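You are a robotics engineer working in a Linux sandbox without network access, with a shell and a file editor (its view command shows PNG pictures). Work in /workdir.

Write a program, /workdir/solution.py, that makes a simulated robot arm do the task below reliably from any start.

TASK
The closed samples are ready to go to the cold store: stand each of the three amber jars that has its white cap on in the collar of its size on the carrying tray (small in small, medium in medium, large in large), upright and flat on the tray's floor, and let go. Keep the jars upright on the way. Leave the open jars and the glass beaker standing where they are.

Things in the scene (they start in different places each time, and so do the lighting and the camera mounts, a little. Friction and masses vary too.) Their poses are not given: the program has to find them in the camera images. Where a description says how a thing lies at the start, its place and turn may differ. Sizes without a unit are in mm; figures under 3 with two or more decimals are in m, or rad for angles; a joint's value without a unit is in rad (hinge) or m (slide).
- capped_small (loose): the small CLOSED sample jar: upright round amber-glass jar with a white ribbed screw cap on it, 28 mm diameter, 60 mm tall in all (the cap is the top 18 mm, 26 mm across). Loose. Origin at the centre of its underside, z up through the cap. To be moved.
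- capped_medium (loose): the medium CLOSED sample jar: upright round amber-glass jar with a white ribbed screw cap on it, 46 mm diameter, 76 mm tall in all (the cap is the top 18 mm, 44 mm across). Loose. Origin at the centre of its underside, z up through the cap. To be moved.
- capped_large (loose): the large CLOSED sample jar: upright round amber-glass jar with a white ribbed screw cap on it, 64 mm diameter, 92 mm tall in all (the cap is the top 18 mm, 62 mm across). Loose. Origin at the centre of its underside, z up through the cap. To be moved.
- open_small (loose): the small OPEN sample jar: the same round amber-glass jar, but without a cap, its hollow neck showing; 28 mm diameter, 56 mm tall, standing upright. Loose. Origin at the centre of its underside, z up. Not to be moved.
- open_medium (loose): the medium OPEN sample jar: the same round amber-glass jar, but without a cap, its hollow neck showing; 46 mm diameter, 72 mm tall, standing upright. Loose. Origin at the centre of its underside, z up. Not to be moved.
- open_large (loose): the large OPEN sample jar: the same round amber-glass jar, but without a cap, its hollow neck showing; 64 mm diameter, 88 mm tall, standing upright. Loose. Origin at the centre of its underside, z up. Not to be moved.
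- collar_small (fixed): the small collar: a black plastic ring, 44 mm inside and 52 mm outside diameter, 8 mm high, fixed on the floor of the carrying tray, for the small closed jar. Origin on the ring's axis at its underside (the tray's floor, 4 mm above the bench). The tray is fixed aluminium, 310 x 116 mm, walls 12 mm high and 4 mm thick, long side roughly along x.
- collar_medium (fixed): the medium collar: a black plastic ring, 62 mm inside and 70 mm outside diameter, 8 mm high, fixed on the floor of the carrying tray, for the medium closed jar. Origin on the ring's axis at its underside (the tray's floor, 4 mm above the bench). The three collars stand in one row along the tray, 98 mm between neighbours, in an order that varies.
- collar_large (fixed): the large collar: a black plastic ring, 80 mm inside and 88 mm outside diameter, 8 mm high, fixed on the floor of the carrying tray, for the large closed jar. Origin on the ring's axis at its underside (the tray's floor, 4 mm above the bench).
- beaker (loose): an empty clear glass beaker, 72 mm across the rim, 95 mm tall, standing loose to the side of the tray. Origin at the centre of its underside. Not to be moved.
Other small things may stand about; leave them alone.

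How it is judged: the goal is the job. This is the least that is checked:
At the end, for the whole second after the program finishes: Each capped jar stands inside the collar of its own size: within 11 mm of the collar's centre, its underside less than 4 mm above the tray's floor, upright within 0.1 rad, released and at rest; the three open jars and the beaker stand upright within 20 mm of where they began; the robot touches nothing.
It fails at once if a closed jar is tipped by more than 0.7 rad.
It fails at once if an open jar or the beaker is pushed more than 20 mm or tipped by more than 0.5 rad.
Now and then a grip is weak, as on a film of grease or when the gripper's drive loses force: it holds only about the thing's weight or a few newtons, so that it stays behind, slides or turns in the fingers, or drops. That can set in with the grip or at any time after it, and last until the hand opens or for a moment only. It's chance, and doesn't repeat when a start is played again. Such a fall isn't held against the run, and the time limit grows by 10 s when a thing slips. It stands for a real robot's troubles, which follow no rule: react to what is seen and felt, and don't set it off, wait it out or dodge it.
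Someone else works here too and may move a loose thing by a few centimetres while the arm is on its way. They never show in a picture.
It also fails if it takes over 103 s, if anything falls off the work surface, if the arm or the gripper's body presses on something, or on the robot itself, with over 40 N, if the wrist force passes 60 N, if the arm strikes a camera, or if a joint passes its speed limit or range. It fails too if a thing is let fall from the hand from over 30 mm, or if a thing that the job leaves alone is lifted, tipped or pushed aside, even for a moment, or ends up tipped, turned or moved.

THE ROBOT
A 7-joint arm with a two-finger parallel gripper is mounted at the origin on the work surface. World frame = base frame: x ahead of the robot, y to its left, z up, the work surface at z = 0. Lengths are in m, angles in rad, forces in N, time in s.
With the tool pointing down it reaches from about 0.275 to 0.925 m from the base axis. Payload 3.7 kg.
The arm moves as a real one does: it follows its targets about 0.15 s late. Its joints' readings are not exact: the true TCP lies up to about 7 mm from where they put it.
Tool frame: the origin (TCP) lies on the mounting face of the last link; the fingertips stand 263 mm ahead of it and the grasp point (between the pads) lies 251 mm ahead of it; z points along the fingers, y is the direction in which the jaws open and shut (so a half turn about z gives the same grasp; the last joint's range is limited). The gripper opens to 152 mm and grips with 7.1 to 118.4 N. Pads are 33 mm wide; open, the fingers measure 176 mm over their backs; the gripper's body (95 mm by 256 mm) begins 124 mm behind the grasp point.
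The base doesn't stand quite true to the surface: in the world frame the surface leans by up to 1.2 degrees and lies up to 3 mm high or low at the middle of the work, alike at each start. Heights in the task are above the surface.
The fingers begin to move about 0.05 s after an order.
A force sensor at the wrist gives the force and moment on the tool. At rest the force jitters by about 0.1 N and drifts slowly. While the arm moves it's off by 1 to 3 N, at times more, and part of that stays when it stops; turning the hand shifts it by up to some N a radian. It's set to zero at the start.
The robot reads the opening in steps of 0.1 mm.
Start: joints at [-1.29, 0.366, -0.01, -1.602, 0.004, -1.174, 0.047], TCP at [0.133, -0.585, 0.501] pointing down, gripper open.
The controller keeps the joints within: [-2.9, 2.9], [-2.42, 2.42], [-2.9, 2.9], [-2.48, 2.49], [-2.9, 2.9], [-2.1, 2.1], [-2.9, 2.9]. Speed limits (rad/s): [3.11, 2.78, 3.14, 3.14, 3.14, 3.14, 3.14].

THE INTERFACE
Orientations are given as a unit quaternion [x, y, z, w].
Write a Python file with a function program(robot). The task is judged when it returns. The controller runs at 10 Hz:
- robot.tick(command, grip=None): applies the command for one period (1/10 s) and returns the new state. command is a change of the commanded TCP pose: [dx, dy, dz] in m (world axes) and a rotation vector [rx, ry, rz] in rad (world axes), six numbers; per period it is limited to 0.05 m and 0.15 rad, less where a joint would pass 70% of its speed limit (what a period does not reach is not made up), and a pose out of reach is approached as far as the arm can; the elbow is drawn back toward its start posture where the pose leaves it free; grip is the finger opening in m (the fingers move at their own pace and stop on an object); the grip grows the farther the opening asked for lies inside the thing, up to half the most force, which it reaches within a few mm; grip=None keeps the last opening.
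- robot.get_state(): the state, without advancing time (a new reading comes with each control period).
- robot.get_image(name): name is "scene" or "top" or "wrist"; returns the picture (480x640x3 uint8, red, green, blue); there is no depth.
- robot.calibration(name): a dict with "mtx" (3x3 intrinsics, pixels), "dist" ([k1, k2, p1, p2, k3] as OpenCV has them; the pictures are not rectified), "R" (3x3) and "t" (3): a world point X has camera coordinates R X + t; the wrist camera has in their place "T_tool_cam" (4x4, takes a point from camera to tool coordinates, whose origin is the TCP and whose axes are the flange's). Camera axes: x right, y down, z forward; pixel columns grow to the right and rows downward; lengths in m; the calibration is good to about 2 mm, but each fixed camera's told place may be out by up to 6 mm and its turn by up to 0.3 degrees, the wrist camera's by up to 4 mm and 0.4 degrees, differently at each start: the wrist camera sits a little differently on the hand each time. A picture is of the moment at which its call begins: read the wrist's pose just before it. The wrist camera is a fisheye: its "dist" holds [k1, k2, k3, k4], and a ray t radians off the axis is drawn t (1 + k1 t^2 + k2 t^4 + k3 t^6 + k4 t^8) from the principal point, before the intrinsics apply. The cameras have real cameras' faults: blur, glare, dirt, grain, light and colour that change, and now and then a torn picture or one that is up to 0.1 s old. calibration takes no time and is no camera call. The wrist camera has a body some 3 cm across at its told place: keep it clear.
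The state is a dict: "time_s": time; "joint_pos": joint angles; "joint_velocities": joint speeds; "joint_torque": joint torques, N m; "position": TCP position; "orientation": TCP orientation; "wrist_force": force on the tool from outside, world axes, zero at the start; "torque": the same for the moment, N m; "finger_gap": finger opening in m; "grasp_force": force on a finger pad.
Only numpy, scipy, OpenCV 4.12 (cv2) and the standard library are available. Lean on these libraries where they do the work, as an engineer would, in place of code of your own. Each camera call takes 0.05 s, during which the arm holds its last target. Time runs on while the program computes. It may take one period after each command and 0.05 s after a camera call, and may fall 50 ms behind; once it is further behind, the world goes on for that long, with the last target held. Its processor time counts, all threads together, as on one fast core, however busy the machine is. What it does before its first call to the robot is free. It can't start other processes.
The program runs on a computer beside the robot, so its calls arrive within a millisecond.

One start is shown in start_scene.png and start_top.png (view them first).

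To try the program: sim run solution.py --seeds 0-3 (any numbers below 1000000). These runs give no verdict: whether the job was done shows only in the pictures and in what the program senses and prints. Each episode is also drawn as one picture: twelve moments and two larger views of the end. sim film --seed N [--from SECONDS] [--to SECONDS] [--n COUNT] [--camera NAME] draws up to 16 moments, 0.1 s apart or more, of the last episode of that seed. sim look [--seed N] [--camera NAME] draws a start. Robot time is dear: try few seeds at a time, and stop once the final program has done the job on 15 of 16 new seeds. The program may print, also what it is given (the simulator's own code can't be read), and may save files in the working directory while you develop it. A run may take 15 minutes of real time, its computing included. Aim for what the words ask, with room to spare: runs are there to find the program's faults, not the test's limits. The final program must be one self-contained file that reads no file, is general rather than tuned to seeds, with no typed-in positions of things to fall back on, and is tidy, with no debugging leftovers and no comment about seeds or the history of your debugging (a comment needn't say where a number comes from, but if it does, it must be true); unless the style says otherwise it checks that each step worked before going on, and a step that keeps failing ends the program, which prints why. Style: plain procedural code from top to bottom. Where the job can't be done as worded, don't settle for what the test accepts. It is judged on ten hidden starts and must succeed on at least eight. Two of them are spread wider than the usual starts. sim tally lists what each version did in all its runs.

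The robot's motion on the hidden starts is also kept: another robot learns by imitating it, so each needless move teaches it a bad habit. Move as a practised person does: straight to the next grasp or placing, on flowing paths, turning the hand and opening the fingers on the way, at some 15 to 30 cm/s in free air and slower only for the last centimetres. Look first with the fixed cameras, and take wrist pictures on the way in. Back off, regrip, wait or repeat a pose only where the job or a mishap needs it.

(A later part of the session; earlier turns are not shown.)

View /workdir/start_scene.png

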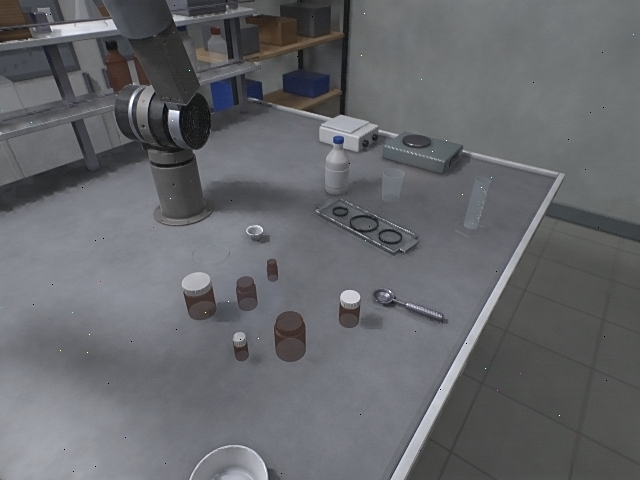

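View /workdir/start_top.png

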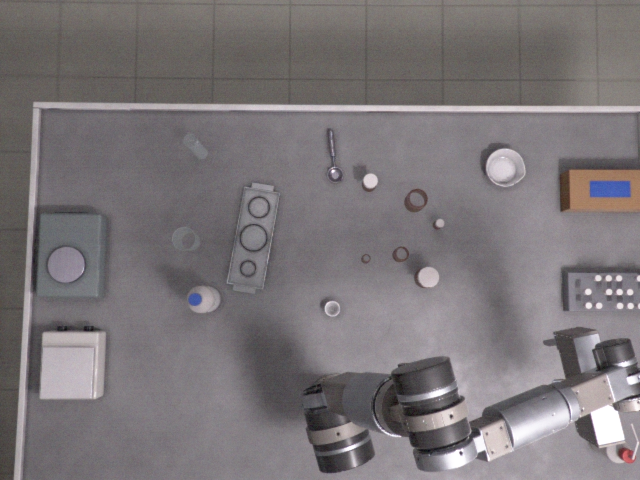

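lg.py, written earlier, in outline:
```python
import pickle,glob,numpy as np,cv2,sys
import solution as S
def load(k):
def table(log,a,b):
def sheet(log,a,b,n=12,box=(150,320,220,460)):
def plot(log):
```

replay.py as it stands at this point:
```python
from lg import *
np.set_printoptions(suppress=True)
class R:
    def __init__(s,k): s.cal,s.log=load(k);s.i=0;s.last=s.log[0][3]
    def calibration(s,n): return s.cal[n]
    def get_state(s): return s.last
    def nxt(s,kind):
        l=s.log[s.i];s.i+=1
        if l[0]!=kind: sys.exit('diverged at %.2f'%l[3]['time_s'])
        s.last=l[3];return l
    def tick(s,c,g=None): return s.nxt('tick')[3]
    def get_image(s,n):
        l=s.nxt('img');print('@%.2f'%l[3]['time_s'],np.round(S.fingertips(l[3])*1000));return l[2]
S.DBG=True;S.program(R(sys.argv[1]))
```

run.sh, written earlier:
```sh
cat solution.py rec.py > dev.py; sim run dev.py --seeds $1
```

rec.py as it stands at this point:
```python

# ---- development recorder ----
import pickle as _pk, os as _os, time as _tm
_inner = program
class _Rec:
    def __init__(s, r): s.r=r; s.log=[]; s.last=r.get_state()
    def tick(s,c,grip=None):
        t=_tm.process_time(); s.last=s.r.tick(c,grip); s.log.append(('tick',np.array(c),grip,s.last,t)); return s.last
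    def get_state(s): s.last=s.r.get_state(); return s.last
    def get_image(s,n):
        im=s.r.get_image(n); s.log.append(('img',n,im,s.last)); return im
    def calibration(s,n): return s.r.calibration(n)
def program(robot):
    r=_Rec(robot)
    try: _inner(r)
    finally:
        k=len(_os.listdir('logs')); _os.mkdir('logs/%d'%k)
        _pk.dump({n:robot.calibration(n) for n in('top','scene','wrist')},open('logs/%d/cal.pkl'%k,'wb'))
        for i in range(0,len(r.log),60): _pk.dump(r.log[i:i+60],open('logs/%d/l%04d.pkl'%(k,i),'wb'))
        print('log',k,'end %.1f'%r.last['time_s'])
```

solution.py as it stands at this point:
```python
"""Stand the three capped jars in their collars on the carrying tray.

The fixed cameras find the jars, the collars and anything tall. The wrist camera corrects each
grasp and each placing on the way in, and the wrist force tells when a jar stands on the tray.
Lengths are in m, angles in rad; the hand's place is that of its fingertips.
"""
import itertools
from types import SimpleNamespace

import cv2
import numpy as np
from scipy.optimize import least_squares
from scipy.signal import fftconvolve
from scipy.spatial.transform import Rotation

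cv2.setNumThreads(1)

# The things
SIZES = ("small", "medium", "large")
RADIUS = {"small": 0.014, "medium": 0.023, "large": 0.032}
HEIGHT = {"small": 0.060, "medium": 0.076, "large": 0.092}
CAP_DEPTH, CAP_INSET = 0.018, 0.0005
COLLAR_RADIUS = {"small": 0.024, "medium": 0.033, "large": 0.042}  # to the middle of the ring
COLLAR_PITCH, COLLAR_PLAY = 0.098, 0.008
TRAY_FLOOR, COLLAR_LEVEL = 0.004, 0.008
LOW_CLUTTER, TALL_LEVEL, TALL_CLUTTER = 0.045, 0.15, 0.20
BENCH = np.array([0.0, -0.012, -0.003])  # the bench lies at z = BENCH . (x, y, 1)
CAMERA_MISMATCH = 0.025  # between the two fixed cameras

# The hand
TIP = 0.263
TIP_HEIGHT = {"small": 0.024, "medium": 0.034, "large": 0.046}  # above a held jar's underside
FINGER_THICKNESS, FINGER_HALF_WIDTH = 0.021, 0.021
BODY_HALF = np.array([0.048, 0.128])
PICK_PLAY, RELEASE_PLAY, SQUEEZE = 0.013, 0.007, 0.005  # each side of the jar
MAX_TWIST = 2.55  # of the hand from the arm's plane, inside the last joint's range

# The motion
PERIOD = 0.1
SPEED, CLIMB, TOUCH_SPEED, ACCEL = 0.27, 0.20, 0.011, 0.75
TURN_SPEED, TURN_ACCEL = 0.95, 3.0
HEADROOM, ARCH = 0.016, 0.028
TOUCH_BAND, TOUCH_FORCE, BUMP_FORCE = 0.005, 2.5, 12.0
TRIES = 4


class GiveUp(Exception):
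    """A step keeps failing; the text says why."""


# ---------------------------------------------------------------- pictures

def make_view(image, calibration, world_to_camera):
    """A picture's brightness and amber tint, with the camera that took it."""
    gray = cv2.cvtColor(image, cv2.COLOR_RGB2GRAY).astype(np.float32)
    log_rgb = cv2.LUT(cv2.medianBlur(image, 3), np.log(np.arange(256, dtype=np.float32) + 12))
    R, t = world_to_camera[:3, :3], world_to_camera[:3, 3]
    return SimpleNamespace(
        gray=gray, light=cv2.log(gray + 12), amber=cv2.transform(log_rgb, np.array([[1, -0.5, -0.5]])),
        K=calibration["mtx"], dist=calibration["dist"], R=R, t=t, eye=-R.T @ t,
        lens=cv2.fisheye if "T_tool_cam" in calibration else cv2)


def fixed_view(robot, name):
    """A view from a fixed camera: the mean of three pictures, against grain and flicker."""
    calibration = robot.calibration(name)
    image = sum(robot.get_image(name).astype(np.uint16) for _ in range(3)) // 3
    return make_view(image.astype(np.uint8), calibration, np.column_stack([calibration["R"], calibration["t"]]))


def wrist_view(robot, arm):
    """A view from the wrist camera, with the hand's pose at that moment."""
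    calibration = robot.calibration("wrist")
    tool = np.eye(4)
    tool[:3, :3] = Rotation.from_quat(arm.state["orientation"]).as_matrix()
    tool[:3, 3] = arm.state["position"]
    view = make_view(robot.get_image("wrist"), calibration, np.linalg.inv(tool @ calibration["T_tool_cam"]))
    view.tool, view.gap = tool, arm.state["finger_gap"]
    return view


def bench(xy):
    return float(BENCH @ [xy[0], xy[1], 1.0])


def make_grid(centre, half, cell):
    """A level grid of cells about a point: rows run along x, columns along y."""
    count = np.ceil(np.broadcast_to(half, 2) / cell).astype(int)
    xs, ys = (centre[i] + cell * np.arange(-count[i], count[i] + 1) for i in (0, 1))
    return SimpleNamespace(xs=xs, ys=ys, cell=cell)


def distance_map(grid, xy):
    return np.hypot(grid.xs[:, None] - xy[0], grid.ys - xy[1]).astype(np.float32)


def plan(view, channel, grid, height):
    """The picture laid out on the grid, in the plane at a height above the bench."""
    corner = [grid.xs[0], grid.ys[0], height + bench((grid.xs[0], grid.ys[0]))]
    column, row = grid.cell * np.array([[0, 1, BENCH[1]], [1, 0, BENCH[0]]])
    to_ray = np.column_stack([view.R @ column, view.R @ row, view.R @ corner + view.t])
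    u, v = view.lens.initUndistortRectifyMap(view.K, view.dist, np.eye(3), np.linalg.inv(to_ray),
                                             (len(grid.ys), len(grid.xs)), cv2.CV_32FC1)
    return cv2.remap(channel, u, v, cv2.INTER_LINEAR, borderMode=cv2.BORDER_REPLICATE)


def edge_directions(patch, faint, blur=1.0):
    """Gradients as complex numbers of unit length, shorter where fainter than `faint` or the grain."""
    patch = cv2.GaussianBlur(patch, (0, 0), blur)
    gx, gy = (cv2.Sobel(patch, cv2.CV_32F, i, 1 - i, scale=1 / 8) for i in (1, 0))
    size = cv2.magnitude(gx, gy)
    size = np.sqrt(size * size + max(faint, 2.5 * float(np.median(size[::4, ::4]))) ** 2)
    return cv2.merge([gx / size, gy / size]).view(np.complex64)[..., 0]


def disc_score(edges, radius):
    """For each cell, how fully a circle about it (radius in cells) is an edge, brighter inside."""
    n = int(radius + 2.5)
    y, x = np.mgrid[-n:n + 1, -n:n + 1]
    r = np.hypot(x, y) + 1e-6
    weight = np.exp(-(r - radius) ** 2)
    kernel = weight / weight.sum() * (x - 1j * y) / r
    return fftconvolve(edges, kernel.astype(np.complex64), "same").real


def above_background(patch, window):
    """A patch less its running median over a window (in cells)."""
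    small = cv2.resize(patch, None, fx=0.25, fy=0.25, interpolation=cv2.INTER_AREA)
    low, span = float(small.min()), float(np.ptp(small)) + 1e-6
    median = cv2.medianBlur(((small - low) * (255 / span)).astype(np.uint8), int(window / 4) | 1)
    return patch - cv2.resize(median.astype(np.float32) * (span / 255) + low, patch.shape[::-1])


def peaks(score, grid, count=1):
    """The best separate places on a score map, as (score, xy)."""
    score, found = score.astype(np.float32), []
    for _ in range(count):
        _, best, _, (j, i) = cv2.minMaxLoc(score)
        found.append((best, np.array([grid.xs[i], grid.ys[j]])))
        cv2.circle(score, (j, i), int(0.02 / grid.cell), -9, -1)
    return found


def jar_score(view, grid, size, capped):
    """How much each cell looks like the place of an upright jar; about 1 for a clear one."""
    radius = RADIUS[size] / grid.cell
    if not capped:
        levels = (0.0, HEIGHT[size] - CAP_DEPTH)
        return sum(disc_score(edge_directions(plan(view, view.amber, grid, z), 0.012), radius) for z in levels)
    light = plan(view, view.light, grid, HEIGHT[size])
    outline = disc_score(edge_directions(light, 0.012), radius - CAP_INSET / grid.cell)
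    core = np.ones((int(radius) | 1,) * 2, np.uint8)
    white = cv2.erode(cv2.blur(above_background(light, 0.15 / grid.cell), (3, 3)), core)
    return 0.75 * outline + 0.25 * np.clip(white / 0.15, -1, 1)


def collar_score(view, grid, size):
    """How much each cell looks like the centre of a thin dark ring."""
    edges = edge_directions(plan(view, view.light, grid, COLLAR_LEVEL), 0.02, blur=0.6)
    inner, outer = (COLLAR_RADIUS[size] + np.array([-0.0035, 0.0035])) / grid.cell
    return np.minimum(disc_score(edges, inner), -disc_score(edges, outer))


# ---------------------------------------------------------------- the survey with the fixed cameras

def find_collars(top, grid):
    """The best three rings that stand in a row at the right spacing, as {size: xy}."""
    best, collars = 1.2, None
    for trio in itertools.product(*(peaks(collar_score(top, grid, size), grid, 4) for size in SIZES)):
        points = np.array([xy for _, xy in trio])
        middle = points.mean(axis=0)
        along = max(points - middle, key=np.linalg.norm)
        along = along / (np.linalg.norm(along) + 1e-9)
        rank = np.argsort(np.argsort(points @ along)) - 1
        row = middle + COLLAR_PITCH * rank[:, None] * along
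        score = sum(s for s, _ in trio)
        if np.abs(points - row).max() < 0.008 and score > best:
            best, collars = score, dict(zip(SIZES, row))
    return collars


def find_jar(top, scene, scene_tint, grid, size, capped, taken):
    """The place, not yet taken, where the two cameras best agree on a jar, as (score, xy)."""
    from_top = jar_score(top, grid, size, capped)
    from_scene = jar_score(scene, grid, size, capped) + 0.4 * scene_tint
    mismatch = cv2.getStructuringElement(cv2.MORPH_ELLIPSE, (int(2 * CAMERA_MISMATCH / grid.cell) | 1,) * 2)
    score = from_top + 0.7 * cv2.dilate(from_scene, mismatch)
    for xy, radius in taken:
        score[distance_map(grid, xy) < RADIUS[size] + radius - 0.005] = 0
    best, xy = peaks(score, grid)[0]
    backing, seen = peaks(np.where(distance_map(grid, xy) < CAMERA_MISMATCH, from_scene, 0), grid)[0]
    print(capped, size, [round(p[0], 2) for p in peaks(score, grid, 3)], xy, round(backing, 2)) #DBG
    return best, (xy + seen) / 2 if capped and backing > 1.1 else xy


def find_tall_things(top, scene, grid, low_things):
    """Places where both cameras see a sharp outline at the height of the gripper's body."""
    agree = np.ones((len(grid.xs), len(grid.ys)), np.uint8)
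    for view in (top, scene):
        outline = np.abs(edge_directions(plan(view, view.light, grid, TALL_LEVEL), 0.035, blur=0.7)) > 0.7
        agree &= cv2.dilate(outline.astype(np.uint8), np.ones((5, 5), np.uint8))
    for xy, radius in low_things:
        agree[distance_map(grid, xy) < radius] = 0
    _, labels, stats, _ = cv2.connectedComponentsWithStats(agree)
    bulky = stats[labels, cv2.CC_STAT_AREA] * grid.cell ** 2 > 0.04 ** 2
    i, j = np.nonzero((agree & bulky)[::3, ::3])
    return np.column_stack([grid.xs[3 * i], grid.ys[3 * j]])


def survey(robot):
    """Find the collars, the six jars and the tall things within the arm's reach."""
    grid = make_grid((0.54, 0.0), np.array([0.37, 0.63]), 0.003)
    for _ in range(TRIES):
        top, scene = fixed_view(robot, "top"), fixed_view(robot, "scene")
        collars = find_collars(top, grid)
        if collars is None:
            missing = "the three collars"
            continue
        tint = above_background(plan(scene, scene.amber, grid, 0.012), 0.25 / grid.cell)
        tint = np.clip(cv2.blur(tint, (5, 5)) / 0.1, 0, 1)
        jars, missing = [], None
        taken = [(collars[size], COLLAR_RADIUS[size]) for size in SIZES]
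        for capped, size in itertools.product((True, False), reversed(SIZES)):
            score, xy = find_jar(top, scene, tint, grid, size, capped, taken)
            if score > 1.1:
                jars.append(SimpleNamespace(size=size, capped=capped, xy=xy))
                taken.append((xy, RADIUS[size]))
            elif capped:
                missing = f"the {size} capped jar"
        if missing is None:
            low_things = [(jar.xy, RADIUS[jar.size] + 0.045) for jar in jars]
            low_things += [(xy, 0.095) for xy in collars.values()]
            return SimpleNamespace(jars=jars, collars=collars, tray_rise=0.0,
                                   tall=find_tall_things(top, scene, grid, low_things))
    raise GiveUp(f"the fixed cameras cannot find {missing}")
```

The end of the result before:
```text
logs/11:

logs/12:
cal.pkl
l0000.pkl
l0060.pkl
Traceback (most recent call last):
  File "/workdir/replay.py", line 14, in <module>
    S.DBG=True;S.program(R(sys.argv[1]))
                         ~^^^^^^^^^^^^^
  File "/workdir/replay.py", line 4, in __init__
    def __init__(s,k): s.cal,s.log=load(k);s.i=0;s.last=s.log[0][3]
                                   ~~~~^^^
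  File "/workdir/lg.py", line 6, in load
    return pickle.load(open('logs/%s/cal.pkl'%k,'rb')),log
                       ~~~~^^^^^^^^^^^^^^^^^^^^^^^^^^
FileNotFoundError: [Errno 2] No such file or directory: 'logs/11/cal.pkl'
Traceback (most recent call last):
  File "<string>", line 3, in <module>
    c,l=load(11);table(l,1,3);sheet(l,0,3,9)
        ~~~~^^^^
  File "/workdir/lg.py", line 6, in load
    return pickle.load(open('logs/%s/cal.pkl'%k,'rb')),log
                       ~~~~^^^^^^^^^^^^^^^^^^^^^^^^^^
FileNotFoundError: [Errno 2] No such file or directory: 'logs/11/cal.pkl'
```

```bash
cd /workdir; python3 - <<'E'
s=open('solution.py').read()
def rep(a,b,new):
    global s
    i=s.index(a); j=s.index(b,i) if b else len(s)
    s=s[:i]+new+s[j:]
def sub(a,b):
    global s
    assert a in s,a
    s=s.replace(a,b)
sub("def fixed_view(robot, name):","def fixed_view(robot, name, count=3):")
sub("the mean of three pictures","the mean of a few pictures")
sub("for _ in range(3)) // 3","for _ in range(count)) // count")
rep("def sight_jar","def on_tray",'''def glass_tint(view, size, base):
    """How much more amber the near side of a jar at this place is than its cap and the ground before it."""
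    around, toward = compass(32), (view.eye - base) * [1, 1, 0]
    near = around[around @ toward > 0.75 * np.linalg.norm(toward)]
    radius, height = RADIUS[size], HEIGHT[size]
    side, cap, before = (np.median(sample(view, view.amber, base + near * r + [0, 0, z])) for r, z in
                         ((radius, (height - CAP_DEPTH) / 2), (radius / 2, height), (radius + 0.005, 0.0)))
    return side - max(cap, before)


def sight_jar(view, world, jar):
    """The exact place of a capped jar on the bench or the tray, or None if it is not seen."""
    level = ground(world, jar.xy)
    spotted = spot_jar(view, world, jar, 0.075)
    if spotted is not None:
        xy, contrast = fit_jar(view, jar.size, spotted, level)
    else:  # a cap hardly shows against the tray or in glare, but the glass does
        xy, contrast = fit_jar(view, jar.size, fit_jar(view, jar.size, jar.xy, level, 0.026, 0.002)[0], level)
    tint = glass_tint(view, jar.size, np.append(xy, level))
    if DBG: print("   fit", np.round(xy * 1000, 1), round(contrast, 2), round(tint, 2)) #DBG
    return xy if spotted is not None or (contrast > CLEAR_OUTLINE and tint > CLEAR_TINT) else None


''')
sub("JAR_FOUND, CLEAR_OUTLINE = 1.1, 0.42","JAR_FOUND, CLEAR_OUTLINE, CLEAR_TINT = 1.1, 0.42, 0.05")
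rep("            misses = misses + 1 if","            if misses > 6",'''            misses = 0 if xy is not None else misses + (sure or distance < 0.06)
            if xy is not None:
                jar.xy, sure = xy, True
            elif misses > 1 and tips[2] > top:  # it may have been moved, and now be behind a finger
                sure = False
                moved = spot_jar(fixed_view(robot, "scene", 1), world, jar, 0.075)
                if moved is not None and np.linalg.norm(moved - jar.xy) > 0.014:
                    jar.xy = moved
''')
sub("if misses > 6 and not sure","if misses > 8 and not sure")
open('solution.py','w').write(s)
s=open('rec.py').read()
s=s.replace("    r=_Rec(robot)\n","    r=_Rec(robot); cal={n:robot.calibration(n) for n in('top','scene','wrist')}\n").replace("_pk.dump({n:robot.calibration(n) for n in('top','scene','wrist')},","_pk.dump(cal,")
open('rec.py','w').write(s)
E
cat > t9.py <<'E'
# sightings along every recorded approach, against where the jar was finally gripped; and at empty places
from lg import *
from types import SimpleNamespace as N
import time,io,contextlib
rng=np.random.default_rng(0)
for k in sys.argv[1:]:
    cal,log=load(k)
    class R:
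        def __init__(s): s.i=0
        def calibration(s,n): return cal[n]
        def get_image(s,n): s.i+=1; return s.im if s.i>6 else log[s.i-1][2]
    r=R();w=S.survey(r);buf=[];prev=0
    for l in log:
        st=l[3]
        if l[0]=='img' and l[1]=='wrist' and st['grasp_force']==0: buf.append(l)
        if l[0]=='tick':
            if st['grasp_force']>40 and prev==0:
                size=min(S.SIZES,key=lambda z:abs(2*S.RADIUS[z]-st['finger_gap']));jar=[j for j in w.jars if j.capped and j.size==size][0];true=S.fingertips(st)[:2];out=[];fp=[]
                for b in buf:
                    d=np.linalg.norm(S.fingertips(b[3])[:2]-true)
                    if d>.15: continue
                    r.im=b[2];v=S.wrist_view(r,N(state=b[3]));jar.xy=true+rng.normal(0,.004,2);t=time.process_time()
                    sp=S.spot_jar(v,w,jar,.075);xy=S.sight_jar(v,w,jar);t=time.process_time()-t
                    out.append('%d:%s%s'%(d*1000,'-' if xy is None else '%.0f'%(1000*np.linalg.norm(xy-true)),'' if sp is not None else 'f'))
                    a=rng.uniform(0,6.3);jar.xy=true+.04*np.array([np.cos(a),np.sin(a)]);xy=S.sight_jar(v,w,jar)
                    if xy is not None and np.linalg.norm(xy-true)>.008: fp.append(np.round((xy-true)*1000))
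                jar.xy=w.collars[size];print(k,size,' '.join(out),'FP',fp,'%.3f'%t);buf=[]
            prev=st['grasp_force']
E
python3 t9.py 0 1 2 3 4 5 6 7 8 9 10
```

```text
0 small 115:-f 81:3 44:1 17:1 5:1 FP [] 0.007
1 large 114:4 79:3f 44:2 15:1 1:1 8:1f 7:1f FP [] 0.019
1 small 10:1 45:2 82:-f 110:-f 127:-f 139:4 103:3 65:2 31:1 9:1 3:1 5:1f FP [] 0.016
2 small 130:4 94:3 54:2 22:1 6:-f FP [] 0.014
2 large 126:1 89:1 52:0 23:5 6:1 5:1 FP [] 0.008
2 medium 131:2 95:1 58:1 28:1 6:1 7:1 FP [] 0.009
3 small 116:-f 81:-f 46:2f 19:1 4:1f FP [] 0.015
3 large 130:3 95:2 58:1 28:-f 8:-f 1:11 4:0f FP [] 0.016
3 large 1:27 2:2f 2:2 3:2 4:2f 2:11 FP [] 0.008
3 medium 140:2 104:2 66:1 32:-f 8:1f 2:1f FP [] 0.017
4 large 115:-f 79:2f 44:2 18:4 3:1 FP [] 0.011
4 small 126:5 90:4 52:4 23:4 5:2 7:4 FP [] 0.009
4 medium 122:4 87:4 52:3 23:2 6:2 FP [] 0.010
5 large 111:-f 76:2f 43:1f 20:1f 6:1f 6:1f FP [] 0.017
5 medium 118:2 83:2 48:2 21:2 5:2f 7:3f FP [] 0.019
5 small 135:3 99:2 62:2 29:2 9:2f 2:3f FP [] 0.020
6 small 122:2 85:2 47:1 19:6 3:2 7:2 4:2 FP [] 0.009
6 medium 142:2 142:3 129:1 105:1 71:1 38:2 15:2 3:3 6:3 FP [] 0.011
7 small 135:-f 102:-f 76:2 64:2 59:2 62:2 64:-f 137:4 101:3 64:2 32:2 12:1f 1:1f FP [] 0.014
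7 large 133:4 97:8 60:2 27:1f 8:3f 4:1f FP [array([ 1., -8.])] 0.022
8 small 133:5 98:4 62:3 30:3f 8:2 5:1f FP [] 0.014
8 small  FP [] 0.014
8 medium 134:3 97:2 57:1 25:-f 6:2f 4:2f 5:2f FP [] 0.015
8 large 133:3 102:2 66:1 33:1 12:2 3:2 FP [] 0.008
9 medium 112:2 76:8 43:2 18:-f 3:2f 6:2f FP [] 0.020
9 small 117:-f 82:2 48:1 21:2 3:3f 5:2f FP [] 0.014
10 small 139:6f 136:-f 141:5 105:4 67:4 34:4 12:4 6:3 4:3 FP [] 0.006
10 large 135:5 99:8 62:4 31:3 10:3 1:3 FP [array([ 6., -6.])] 0.008
```

```bash
cd /workdir; sed 's/^rng=/S.DBG=True;rng=/; s/a=rng.uniform.*/continue/; s/sp=S.spot_jar(v,w,jar,.075);/sp=1;print("t %.2f d %d z %d"%(b[3]["time_s"],d*1000,1000*S.fingertips(b[3])[2]),np.round(true*1000));/' t9.py > t10.py; python3 t10.py 3 5 | grep -v '^True\|^False' | paste -sd' ' | sed 's/ t \([0-9]\)/\nt \1/g'; python3 -c "
from lg import *
c,l=load(3);sheet(l,9.2,12,12)"
```

View /workdir/m.png

```text
t 1.93 d 116 z 134 [ 382. -220.]    spot small True 0.61 [ 325. -249.]    fit [ 367.1 -195.3] 0.33 -0.18
t 2.08 d 81 z 126 [ 382. -220.]    spot small True 0.75 [ 411. -222.]    fit [ 377.1 -235.1] 0.24 -0.02
t 2.23 d 46 z 115 [ 382. -220.]    spot small True 0.58 [ 308. -211.]    fit [ 382.7 -218.5] 0.43 0.07
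t 2.38 d 19 z 102 [ 382. -220.]    spot small True 0.96 [ 384. -219.]    fit [ 382.1 -219.1] 0.76 0.11
t 2.53 d 4 z 89 [ 382. -220.]    spot small True 0.58 [ 348. -191.]    fit [ 382.3 -219.5] 0.63 0.09 3 small 116:- 81:- 46:2 19:1 4:1 FP [] 0.019
t 8.93 d 130 z 139 [ 554. -406.]    spot large True 0.98 [ 556. -405.]    fit [ 556.5 -405.6] 0.81 0.08
t 9.08 d 95 z 136 [ 554. -406.]    spot large True 0.97 [ 557. -406.]    fit [ 555.7 -405.6] 0.44 -0.09
t 9.23 d 58 z 131 [ 554. -406.]    spot large True 0.88 [ 555. -408.]    fit [ 555.1 -405. ] 0.34 -0.03
t 9.38 d 28 z 124 [ 554. -406.]    spot large True 0.38 [ 554. -405.]    fit [ 554.6 -404.9] 0.52 0.04
t 9.53 d 8 z 115 [ 554. -406.]    spot large True 0.48 [ 550. -377.]    fit [ 554.3 -408. ] 0.38 0.06
t 9.68 d 1 z 96 [ 554. -406.]    spot large True 0.81 [ 556. -392.]    fit [ 554.6 -394.7] 0.25 -0.1
t 9.83 d 4 z 72 [ 554. -406.]    spot large True 0.77 [ 558. -396.]    fit [ 554.1 -405.1] 0.7 0.11 3 large 130:2 95:2 58:1 28:- 8:- 1:11 4:0 FP [] 0.021
t 11.03 d 1 z 105 [ 551. -404.]    spot large True 0.79 [ 559. -382.]    fit [ 555.3 -377.4] 0.23 -0.02
t 11.18 d 2 z 133 [ 551. -404.]    spot large True 0.5 [ 550. -374.]    fit [ 551.4 -402.5] 0.49 0.05
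t 11.33 d 2 z 147 [ 551. -404.]    spot large True 0.82 [ 551. -401.]    fit [ 551.7 -402.5] 0.66 0.1
t 11.48 d 3 z 147 [ 551. -404.]    spot large True 0.94 [ 551. -401.]    fit [ 551.5 -402.5] 0.7 0.1
t 11.63 d 4 z 129 [ 551. -404.]    spot large True 0.67 [ 550. -384.]    fit [ 551.4 -402.7] 0.64 0.08
t 11.78 d 2 z 98 [ 551. -404.]    spot large True 0.79 [ 554. -391.]    fit [ 552.2 -394.9] 0.24 0.01 3 large 1:27 2:2 2:2 3:2 4:2 2:9 FP [] 0.010
t 17.73 d 140 z 143 [ 626. -164.]    spot medium True 0.98 [ 629. -165.]    fit [ 628.3 -164.1] 0.85 0.1
t 17.88 d 104 z 136 [ 626. -164.]    spot medium True 0.98 [ 627. -164.]    fit [ 627.6 -164.1] 0.52 -0.08
t 18.03 d 66 z 131 [ 626. -164.]    spot medium True 0.98 [ 627. -164.]    fit [ 626.9 -163.5] 0.4 -0.05
t 18.18 d 32 z 125 [ 626. -164.]    spot medium True 0.77 [ 625. -165.]    fit [ 626.2 -163.7] 0.54 -0.04
t 18.33 d 8 z 116 [ 626. -164.]    spot medium True 0.64 [ 581. -128.]    fit [ 625.8 -163.3] 0.65 0.11
t 18.48 d 2 z 97 [ 626. -164.]    spot medium True 0.64 [ 598. -145.]    fit [ 625.2 -163.8] 0.64 0.11 3 medium 140:2 104:2 66:1 32:- 8:1 2:1 FP [] 0.020
t 1.52 d 111 z 166 [ 359. -346.]    spot large True 0.16 [ 400. -407.]    fit [ 359.6 -343.3] 0.29 0.07
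t 1.67 d 76 z 156 [ 359. -346.]    spot large True 0.2 [ 414. -399.]    fit [ 359.7 -344.3] 0.48 0.16
t 1.82 d 43 z 147 [ 359. -346.]    spot large True 0.36 [ 363. -346.]    fit [ 359.1 -345.1] 0.64 0.12
t 1.97 d 20 z 134 [ 359. -346.]    spot large True 0.34 [ 309. -321.]    fit [ 359.7 -345.6] 0.7 0.07
t 2.12 d 6 z 119 [ 359. -346.]    spot large True 0.3 [ 316. -309.]    fit [ 359.4 -345.9] 0.78 0.08
t 2.27 d 6 z 94 [ 359. -346.]    spot large True 0.57 [ 368. -349.]    fit [ 359.8 -345.9] 0.83 0.08 5 large 111:- 76:2 43:1 20:1 6:1 6:1 FP [] 0.021
t 8.57 d 118 z 131 [ 528. -134.]    spot medium True 0.98 [ 531. -134.]    fit [ 530.8 -134.4] 0.81 0.07
t 8.72 d 83 z 123 [ 528. -134.]    spot medium True 0.98 [ 529. -134.]    fit [ 530.  -133.8] 0.61 -0.03
t 8.87 d 48 z 115 [ 528. -134.]    spot medium True 0.98 [ 530. -133.]    fit [ 529.4 -132.4] 0.69 0.02
t 9.02 d 21 z 107 [ 528. -134.]    spot medium True 0.98 [ 529. -133.]    fit [ 529.2 -132. ] 0.82 0.08
t 9.17 d 5 z 97 [ 528. -134.]    spot medium True 0.77 [ 533. -135.]    fit [ 528.9 -131.5] 0.81 0.09
t 9.32 d 7 z 79 [ 528. -134.]    spot medium True 0.48 [ 501. -101.]    fit [ 528.8 -131.4] 0.82 0.09 5 medium 118:2 83:2 48:2 21:2 5:2 7:2 FP [] 0.020
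t 16.07 d 135 z 119 [506. -38.]    spot small True 0.98 [508. -41.]    fit [507.6 -39.8] 0.76 0.1
t 16.22 d 99 z 112 [506. -38.]    spot small True 0.98 [507. -39.]    fit [507.4 -38.8] 0.78 0.1
t 16.37 d 62 z 104 [506. -38.]    spot small True 0.98 [507. -38.]    fit [507.3 -37.8] 0.78 0.08
t 16.52 d 29 z 96 [506. -38.]    spot small True 0.97 [508. -36.]    fit [507.1 -36.9] 0.81 0.09
t 16.67 d 9 z 86 [506. -38.]    spot small True 0.78 [508. -41.]    fit [506.8 -35.9] 0.78 0.09
t 16.82 d 2 z 71 [506. -38.]    spot small True 0.62 [510. -41.]    fit [506.8 -35.5] 0.82 0.12 5 small 135:3 99:2 62:2 29:2 9:3 2:3 FP [] 0.019
```

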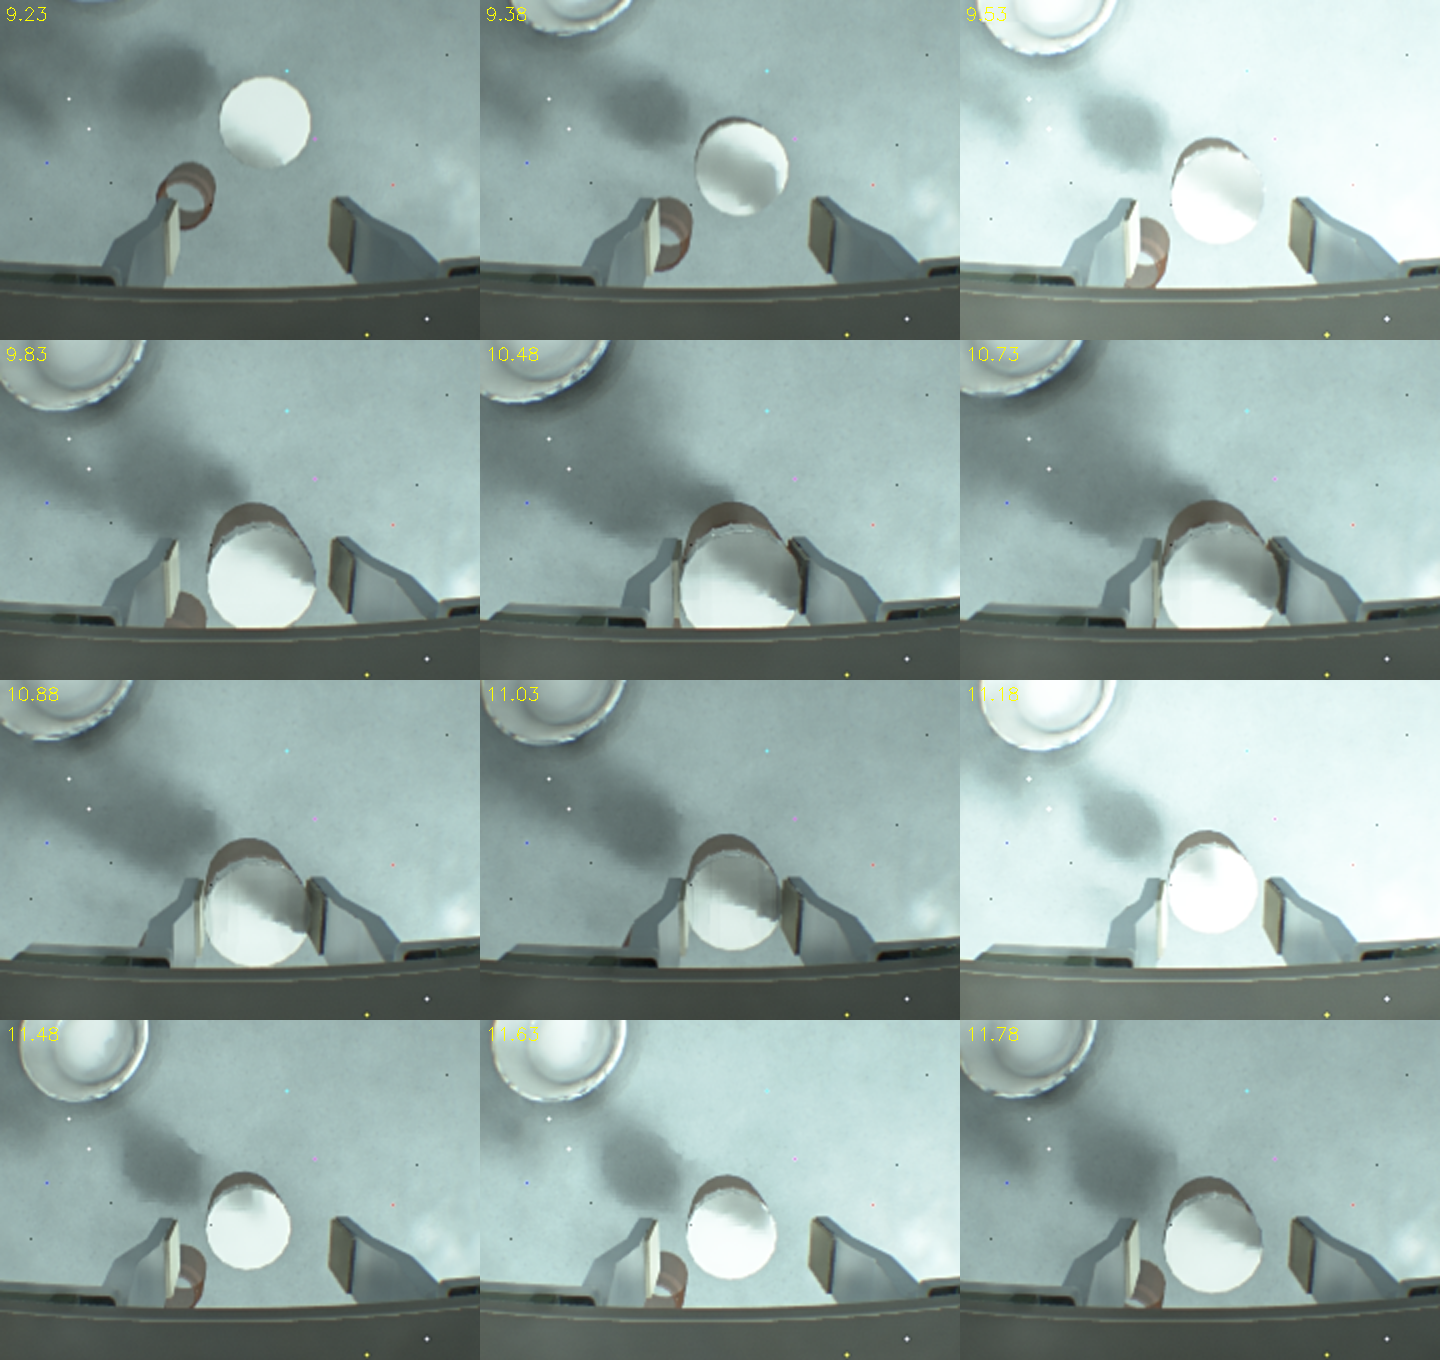

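```bash
cd /workdir; python3 - <<'E'
s=open('solution.py').read()
def rep(a,b,new):
    global s
    i=s.index(a); j=s.index(b,i) if b else len(s)
    s=s[:i]+new+s[j:]
def sub(a,b):
    global s
    assert a in s,a
    s=s.replace(a,b)
rep("def glass_tint","def on_tray",'''def glass_tint(view, size, base):
    """How much more amber the near side of a jar at this place is than its cap and the ground before it."""
    around, toward = compass(32), (view.eye - base) * [1, 1, 0]
    near = around[around @ toward >= 0.75 * np.linalg.norm(toward)]

    def tint(radius, level):
        return np.median(sample(view, view.amber, base + near * radius + [0, 0, level]))

    side = max(tint(RADIUS[size], share * HEIGHT[size]) for share in (0.1, 0.25, 0.4))
    return side - max(tint(RADIUS[size] / 2, HEIGHT[size]), tint(RADIUS[size] + 0.007, 0.0))


def sight_jar(view, world, jar):
    """The exact place of a capped jar on the bench or the tray, or None if it is not seen.

    A plain white cap is enough. In shadow, in glare or against the tray, the glass has to show.
    """
    level = ground(world, jar.xy)
    spotted = spot_jar(view, world, jar, 0.075)
    guesses = [fit_jar(view, jar.size, jar.xy, level, 0.026, 0.002)[0]] + ([] if spotted is None else [spotted])
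    xy, contrast = max((fit_jar(view, jar.size, guess, level) for guess in guesses), key=lambda fit: fit[1])
    if DBG: print("   fit", np.round(xy * 1000, 1), round(contrast, 2), round(glass_tint(view, jar.size, np.append(xy, level)), 2)) #DBG
    if spotted is not None and np.linalg.norm(xy - spotted) < 0.004:
        return xy
    return xy if contrast > CLEAR_OUTLINE and glass_tint(view, jar.size, np.append(xy, level)) > CLEAR_TINT else None


''')
sub("1.1, 0.42, 0.05","1.1, 0.40, 0.04")
sub('''        total = total + np.sqrt(np.clip(sign * (inside - outside), 0, 0.5) + 0.01).mean(axis=1) - 0.1
''','''        step = sign * (inside - outside)
        if channel is view.light:  # a shaded cap may be darker than what lies behind it
            step = np.maximum(step, -0.4 * step)
        total = total + np.sqrt(np.clip(step, 0, 0.5) + 0.01).mean(axis=1) - 0.1
''')
open('solution.py','w').write(s)
E
python3 t9.py 0 1 2 3 4 5 6 7 8 9 10
```

```text
0 small 115:-f 81:3 44:1 17:1 5:1 FP [] 0.016
1 large 114:4 79:3f 44:2 15:1 1:1 8:1f 7:1f FP [] 0.016
1 small 10:1 45:2 82:-f 110:-f 127:-f 139:4 103:2 65:2 31:1 9:1 3:1 5:1f FP [] 0.015
2 small 130:4 94:3 54:2 22:1 6:1f FP [] 0.013
2 large 126:1 89:1 52:0 23:5 6:1 5:1 FP [] 0.021
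2 medium 131:2 95:1 58:1 28:1 6:1 7:1 FP [] 0.025
3 small 116:-f 81:-f 46:2f 19:1 4:1f FP [] 0.025
3 large 130:3 95:2 58:1 28:1f 8:-f 1:0 4:1f FP [] 0.025
3 large 1:3 2:2f 2:2 3:2 4:2f 2:2 FP [] 0.028
3 medium 140:2 104:2 66:1 32:-f 8:1f 2:1f FP [] 0.021
4 large 115:3f 79:2f 44:2 18:4 3:1 FP [] 0.027
4 small 126:5 90:4 52:4 23:4 5:2 7:4 FP [] 0.024
4 medium 122:4 87:4 52:3 23:2 6:2 FP [] 0.024
5 large 111:-f 76:2f 43:1f 20:1f 6:1f 6:1f FP [] 0.024
5 medium 118:2 83:2 48:2 21:2 5:2f 7:3f FP [] 0.023
5 small 135:3 99:2 62:2 29:2 9:2f 2:3f FP [] 0.022
6 small 122:2 85:2 47:1 19:6 3:2 7:2 4:2 FP [] 0.030
6 medium 142:2 142:3 129:1 105:1 71:1 38:2 15:2 3:3 6:3 FP [] 0.025
7 small 135:-f 102:-f 76:2 64:2 59:2 62:2 64:2f 137:4 101:3 64:2 32:2 12:1f 1:1f FP [] 0.019
7 large 133:4 97:8 60:2 27:1f 8:3f 4:1f FP [array([ 1., -8.])] 0.026
8 small 133:5 98:4 62:3 30:3f 8:2 5:1f FP [] 0.022
8 small  FP [] 0.022
8 medium 134:3 97:2 57:1 25:-f 6:2f 4:2f 5:2f FP [] 0.014
8 large 133:3 102:2 66:1 33:1 12:2 3:2 FP [] 0.021
9 medium 112:2 76:8 43:2 18:2f 3:2f 6:2f FP [] 0.018
9 small 117:-f 82:2 48:1 21:2 3:2f 5:2f FP [] 0.016
10 small 139:6f 136:-f 141:5 105:4 67:4 34:4 12:4 6:3 4:3 FP [] 0.017
10 large 135:5 99:8 62:4 31:3 10:3 1:3 FP [array([ 6., -6.])] 0.021
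```

```bash
cd /workdir; sed -i 's/^        if hold.slipped: print.*#DBG$/        if hold.slipped and DBG: print("  slip", round(arm.state["time_s"], 1), arm.state["finger_gap"], round(arm.state["grasp_force"]), round(hold.slide, 4), np.round(fingertips(arm.state) * 1000)) #DBG/' solution.py; sh run.sh 105,126,134,137,116
```

```text
seed 105: ran (26.52 s, 0.07 s of it while the program computed)
  peaks (forces smoothed over 0.04 s; joint_speed as a share of its limit): {'wrist_N': 25.67, 'joint_speed': 0.24}; upsets: ['capped_small was moved 29 mm at 1.6 s']
  printed:
    grasp small t 3.1 [ 397. -366.] [ -0.4   3.1 288.9] 0.74 [ 0.3 -0.2 -0.2] -1.35
    touch small t 5.2 [ 405. -365.   26.] above -5.0 rise 0.0 slide 0.0 [-0.2  0.1  0.1] 5 -1.35
    the grip on the small jar gave way on the lift
    grasp small t 5.8 [ 398. -367.] [  4.    3.4 286.9] 0.8 [-0.2  0.3 -0.7] -1.35
    touch small t 10.7 [594. 164.  28.] above -4.2 rise 3.0 slide 0.0 [-0.6  0.4  8.2] 15 -1.35
    seated small standing [ 0.3 -1.5]
    grasp medium t 14.5 [ 345. -286.] [ -1.7   3.2 299.3] 0.9 [-1.3 -0.2  9.8] -1.35
    touch medium t 18.1 [399. 158.  40.] above -0.7 rise 1.2 slide 0.0 [-0.8  0.3  6.4] 15 -1.35
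    seated medium standing [-0.6 -1.2]
    grasp large t 21.0 [ 564. -108.] [ -0.8   2.9 309.4] 0.89 [-2.5  3.1 21.2] -2.0
    touch large t 24.2 [494. 159.  50.] above 0.3 rise 1.7 slide 0.0 [-3.3  1.5 30.6] 13 -2.2
    seated large standing [-0.3 -0.3]
    all three jars stand in their collars
    log 15 end 25.1
seed 126: ran (27.05 s, 0.05 s of it while the program computed)
  peaks (forces smoothed over 0.04 s; joint_speed as a share of its limit): {'wrist_N': 28.54, 'joint_speed': 0.24}; upsets: ['capped_small was moved 18 mm at 10.2 s']
  printed:
    grasp medium t 3.0 [ 486. -438.] [ -1.8  -1.5 299.2] 0.83 [ 0.6 -0.1  0. ] -1.35
    touch medium t 8.2 [357. 300.  40.] above 0.6 rise -1.0 slide 0.0 [-0.3  0.3 25.6] 18 -1.55
    seated medium standing [-0.9 -2.2]
    grasp large t 12.4 [ 560. -296.] [  0.1  -1.3 309.3] 0.84 [-0.1  1.2  4.7] -1.55
    touch large t 17.0 [545. 356.  50.] above -0.8 rise 1.3 slide 0.0 [-2.6  0.4 23.8] 15 -1.55
    seated large standing [ 0.6 -0.8]
    grasp small t 20.7 [ 582. -107.] [ -1.5  -1.2 289.4] 0.77 [-0.1 -0.4  3.7] -1.55
    touch small t 24.6 [451. 327.  30.] above 0.5 rise 1.9 slide 0.0 [-1.9 -0.6  9.2] 16 -1.35
    seated small standing [ 0.5 -0.5]
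    all three jars stand in their collars
    log 14 end 25.6
seed 134: ran (26.3 s, 0.1 s of it while the program computed)
  peaks (forces smoothed over 0.04 s; joint_speed as a share of its limit): {'wrist_N': 26.28, 'joint_speed': 0.38}; upsets: ['capped_small was moved 31 mm at 2.9 s']
  printed:
    grasp medium t 4.1 [ 569. -184.] [ -1.1  -3.5 300. ] 0.97 [-0.   0.2 -0.1] -2.45
    touch medium t 6.2 [ 562. -178.   37.] above -5.1 rise 0.0 slide 0.0 [ 0.2 -0.4  0. ] 12 -2.45
    the grip on the medium jar gave way on the lift
    grasp medium t 6.8 [ 562. -177.] [ -3.   -3.6 294.5] 0.77 [-0.9  0.6 -1.2] -2.45
    touch medium t 10.6 [606. 238.  36.] above -1.7 rise -0.1 slide 0.0 [-0.5  1.4 24.1] 15 -1.9
    seated medium standing [-0.8 -1.7]
    grasp large t 13.7 [495. -44.] [ -2.5  -3.4 310.9] 0.99 [ 0.2 -0.7  2.5] -1.9
    touch large t 16.9 [509. 222.  52.] above -0.8 rise -2.4 slide 0.0 [-2.5  1.1 18.6] 15 -2.1
    seated large standing [-0.  -0.7]
    grasp small t 20.1 [ 658. -154.] [  0.2  -3.2 288.4] 0.94 [-0.3  1.2 11.7] -2.65
    touch small t 23.9 [415. 209.  29.] above 1.9 rise -1.7 slide 0.0 [ 1.7 -1.5 22.1] 16 -1.55
    seated small standing [ 0.1 -1.2]
    all three jars stand in their collars
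    log 16 end 24.9
seed 137: ran (20.53 s, 0.08 s of it while the program computed)
  peaks (forces smoothed over 0.04 s; joint_speed as a share of its limit): {'wrist_N': 27.85, 'joint_speed': 0.28}; upsets: ['capped_small was moved 26 mm at 4.4 s']
  printed:
    grasp large t 3.1 [ 372. -316.] [ -1.9   1.3 312.3] 0.74 [-0.1 -0.1 -0.6] -1.3
    touch large t 6.7 [454.  32.  53.] above -1.4 rise -0.9 slide 0.0 [-0.3  1.6 31.6] 15 -1.3
    seated large standing [-0.6 -1.1]
    grasp medium t 9.4 [475. -79.] [  0.    0.7 299.5] 0.54 [-1.9  0.3 13.8] -2.2
    touch medium t 12.4 [548.  42.  40.] above -1.0 rise 3.7 slide 0.0 [-2.8  1.3 25.7] 14 -2.3
    seated medium standing [-0.  -0.3]
    grasp small t 15.0 [ 662. -174.] [ -0.2   0.8 289. ] 0.76 [-0.6  0.8  7.7] -2.3
    touch small t 18.0 [646.  48.  30.] above -0.1 rise 2.5 slide 0.0 [-1.4  0.5 15.8] 14 -2.0
    seated small standing None
    seated small standing None
    seated small standing None
    all three jars stand in their collars
    log 13 end 19.1
seed 116: ran (25.22 s, 0.07 s of it while the program computed)
  peaks (forces smoothed over 0.04 s; joint_speed as a share of its limit): {'wrist_N': 29.48, 'joint_speed': 0.32}
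  printed:
    grasp medium t 3.7 [ 566. -263.] [ -2.3  -2.4 299.6] 0.93 [0.1 0.5 1.4] -1.35
    touch medium t 8.0 [420. 326.  41.] above 0.7 rise 1.1 slide 0.0 [-0.7 -0.3 15.2] 15 -1.0
    seated medium standing [-0.6 -1.9]
    grasp large t 11.4 [ 546. -104.] [ -1.7  -2.5 310.3] 0.9 [-1.5 -1.9 12.4] -1.15
    touch large t 15.5 [325. 310.  51.] above 0.8 rise -1.7 slide 0.0 [ 2.4  0.6 18.5] 15 1.1
    seated large standing [-0.6 -1.8]
    grasp small t 19.0 [562. -28.] [ -1.   -2.9 289.8] 0.87 [ 0.  -0.4  3. ] 1.1
    touch small t 22.8 [509. 362.  31.] above -0.6 rise 3.1 slide 0.0 [-1.7  1.1 31.1] 16 2.0
    seated small standing [-1.   0.2]
    all three jars stand in their collars
    log 17 end 23.8
seed 105 drawn, picture: /workdir/pics/film_32_105.png
seed 116 drawn, picture: /workdir/pics/film_32_116.png
seed 126 drawn, picture: /workdir/pics/film_32_126.png
seed 134 drawn, picture: /workdir/pics/film_32_134.png
seed 137 drawn, picture: /workdir/pics/film_32_137.png
5 run
```

```bash
cd /workdir; python3 replay.py 13 | tail -16; python3 -c "
from lg import *
from types import SimpleNamespace as N
np.set_printoptions(precision=2,suppress=True,linewidth=200)
cal,log=load(17)
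class R:
    def __init__(s): s.i=0
    def calibration(s,n): return cal[n]
    def get_image(s,n): s.i+=1; return log[s.i-1][2]
w=S.survey(R())
J={j.size:j for j in w.jars if j.capped};J['medium'].xy=w.collars['medium']
print(np.c_[S.YAWS,S.placing_cost(w,J['large'])][20:100:3].T)
v=S.fixed_view(R(),'top');g=S.search_grid()
im=cv2.cvtColor(S.plan(v,v.gray,g,.15).astype(np.uint8),cv2.COLOR_GRAY2BGR)
px=lambda p:(int(round((p[1]-g.ys[0])/.003)),int(round((p[0]-g.xs[0])/.003)))
for p in w.tall: cv2.circle(im,px(p),0,(0,0,255),-1)
for p in w.collars.values(): cv2.circle(im,px(p),2,(255,0,0),-1)
cv2.imwrite('m2.png',cv2.resize(im[::-1,::-1],None,fx=3,fy=3))
c,l=load(13);sheet(l,16.5,20,9)"
```

View /workdir/m.png

View /workdir/m2.png

```text
touch small t 18.0 [646.  48.  30.] above -0.1 rise 2.5 slide 0.0 [-1.4  0.5 15.8] 14 -2.0
@18.28 [646.  46.  29.]
   spot small True 0.78 [644.  58.]
   fit [645.8  47.7] 0.31 0.04
seated small standing None
@18.43 [641.  45.  30.]
   spot small True 0.8 [672.   4.]
   fit [671.6   2.7] 0.34 -0.01
seated small standing None
@18.58 [643.  46.  45.]
   spot small True 0.74 [656.  58.]
   fit [646.3  47.3] 0.33 0.02
seated small standing None
@19.13 [647.  46. 129.]
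@19.13 [647.  46. 129.]
all three jars stand in their collars
[[ -2.2   -2.05  -1.9   -1.75  -1.6   -1.45  -1.3   -1.15  -1.    -0.85  -0.7   -0.55  -0.4   -0.25  -0.1    0.05   0.2    0.35   0.5    0.65   0.8    0.95   1.1    1.25   1.4    1.55   1.7 ]
 [101.8  100.59 100.85   2.21   2.65   2.31   3.38   4.76   5.57   4.93   3.58   3.27   3.47   3.7    3.92   4.1    4.19   4.18   4.07   3.87   3.65   1.71   0.54   0.92   2.27   2.62   2.33]]
```

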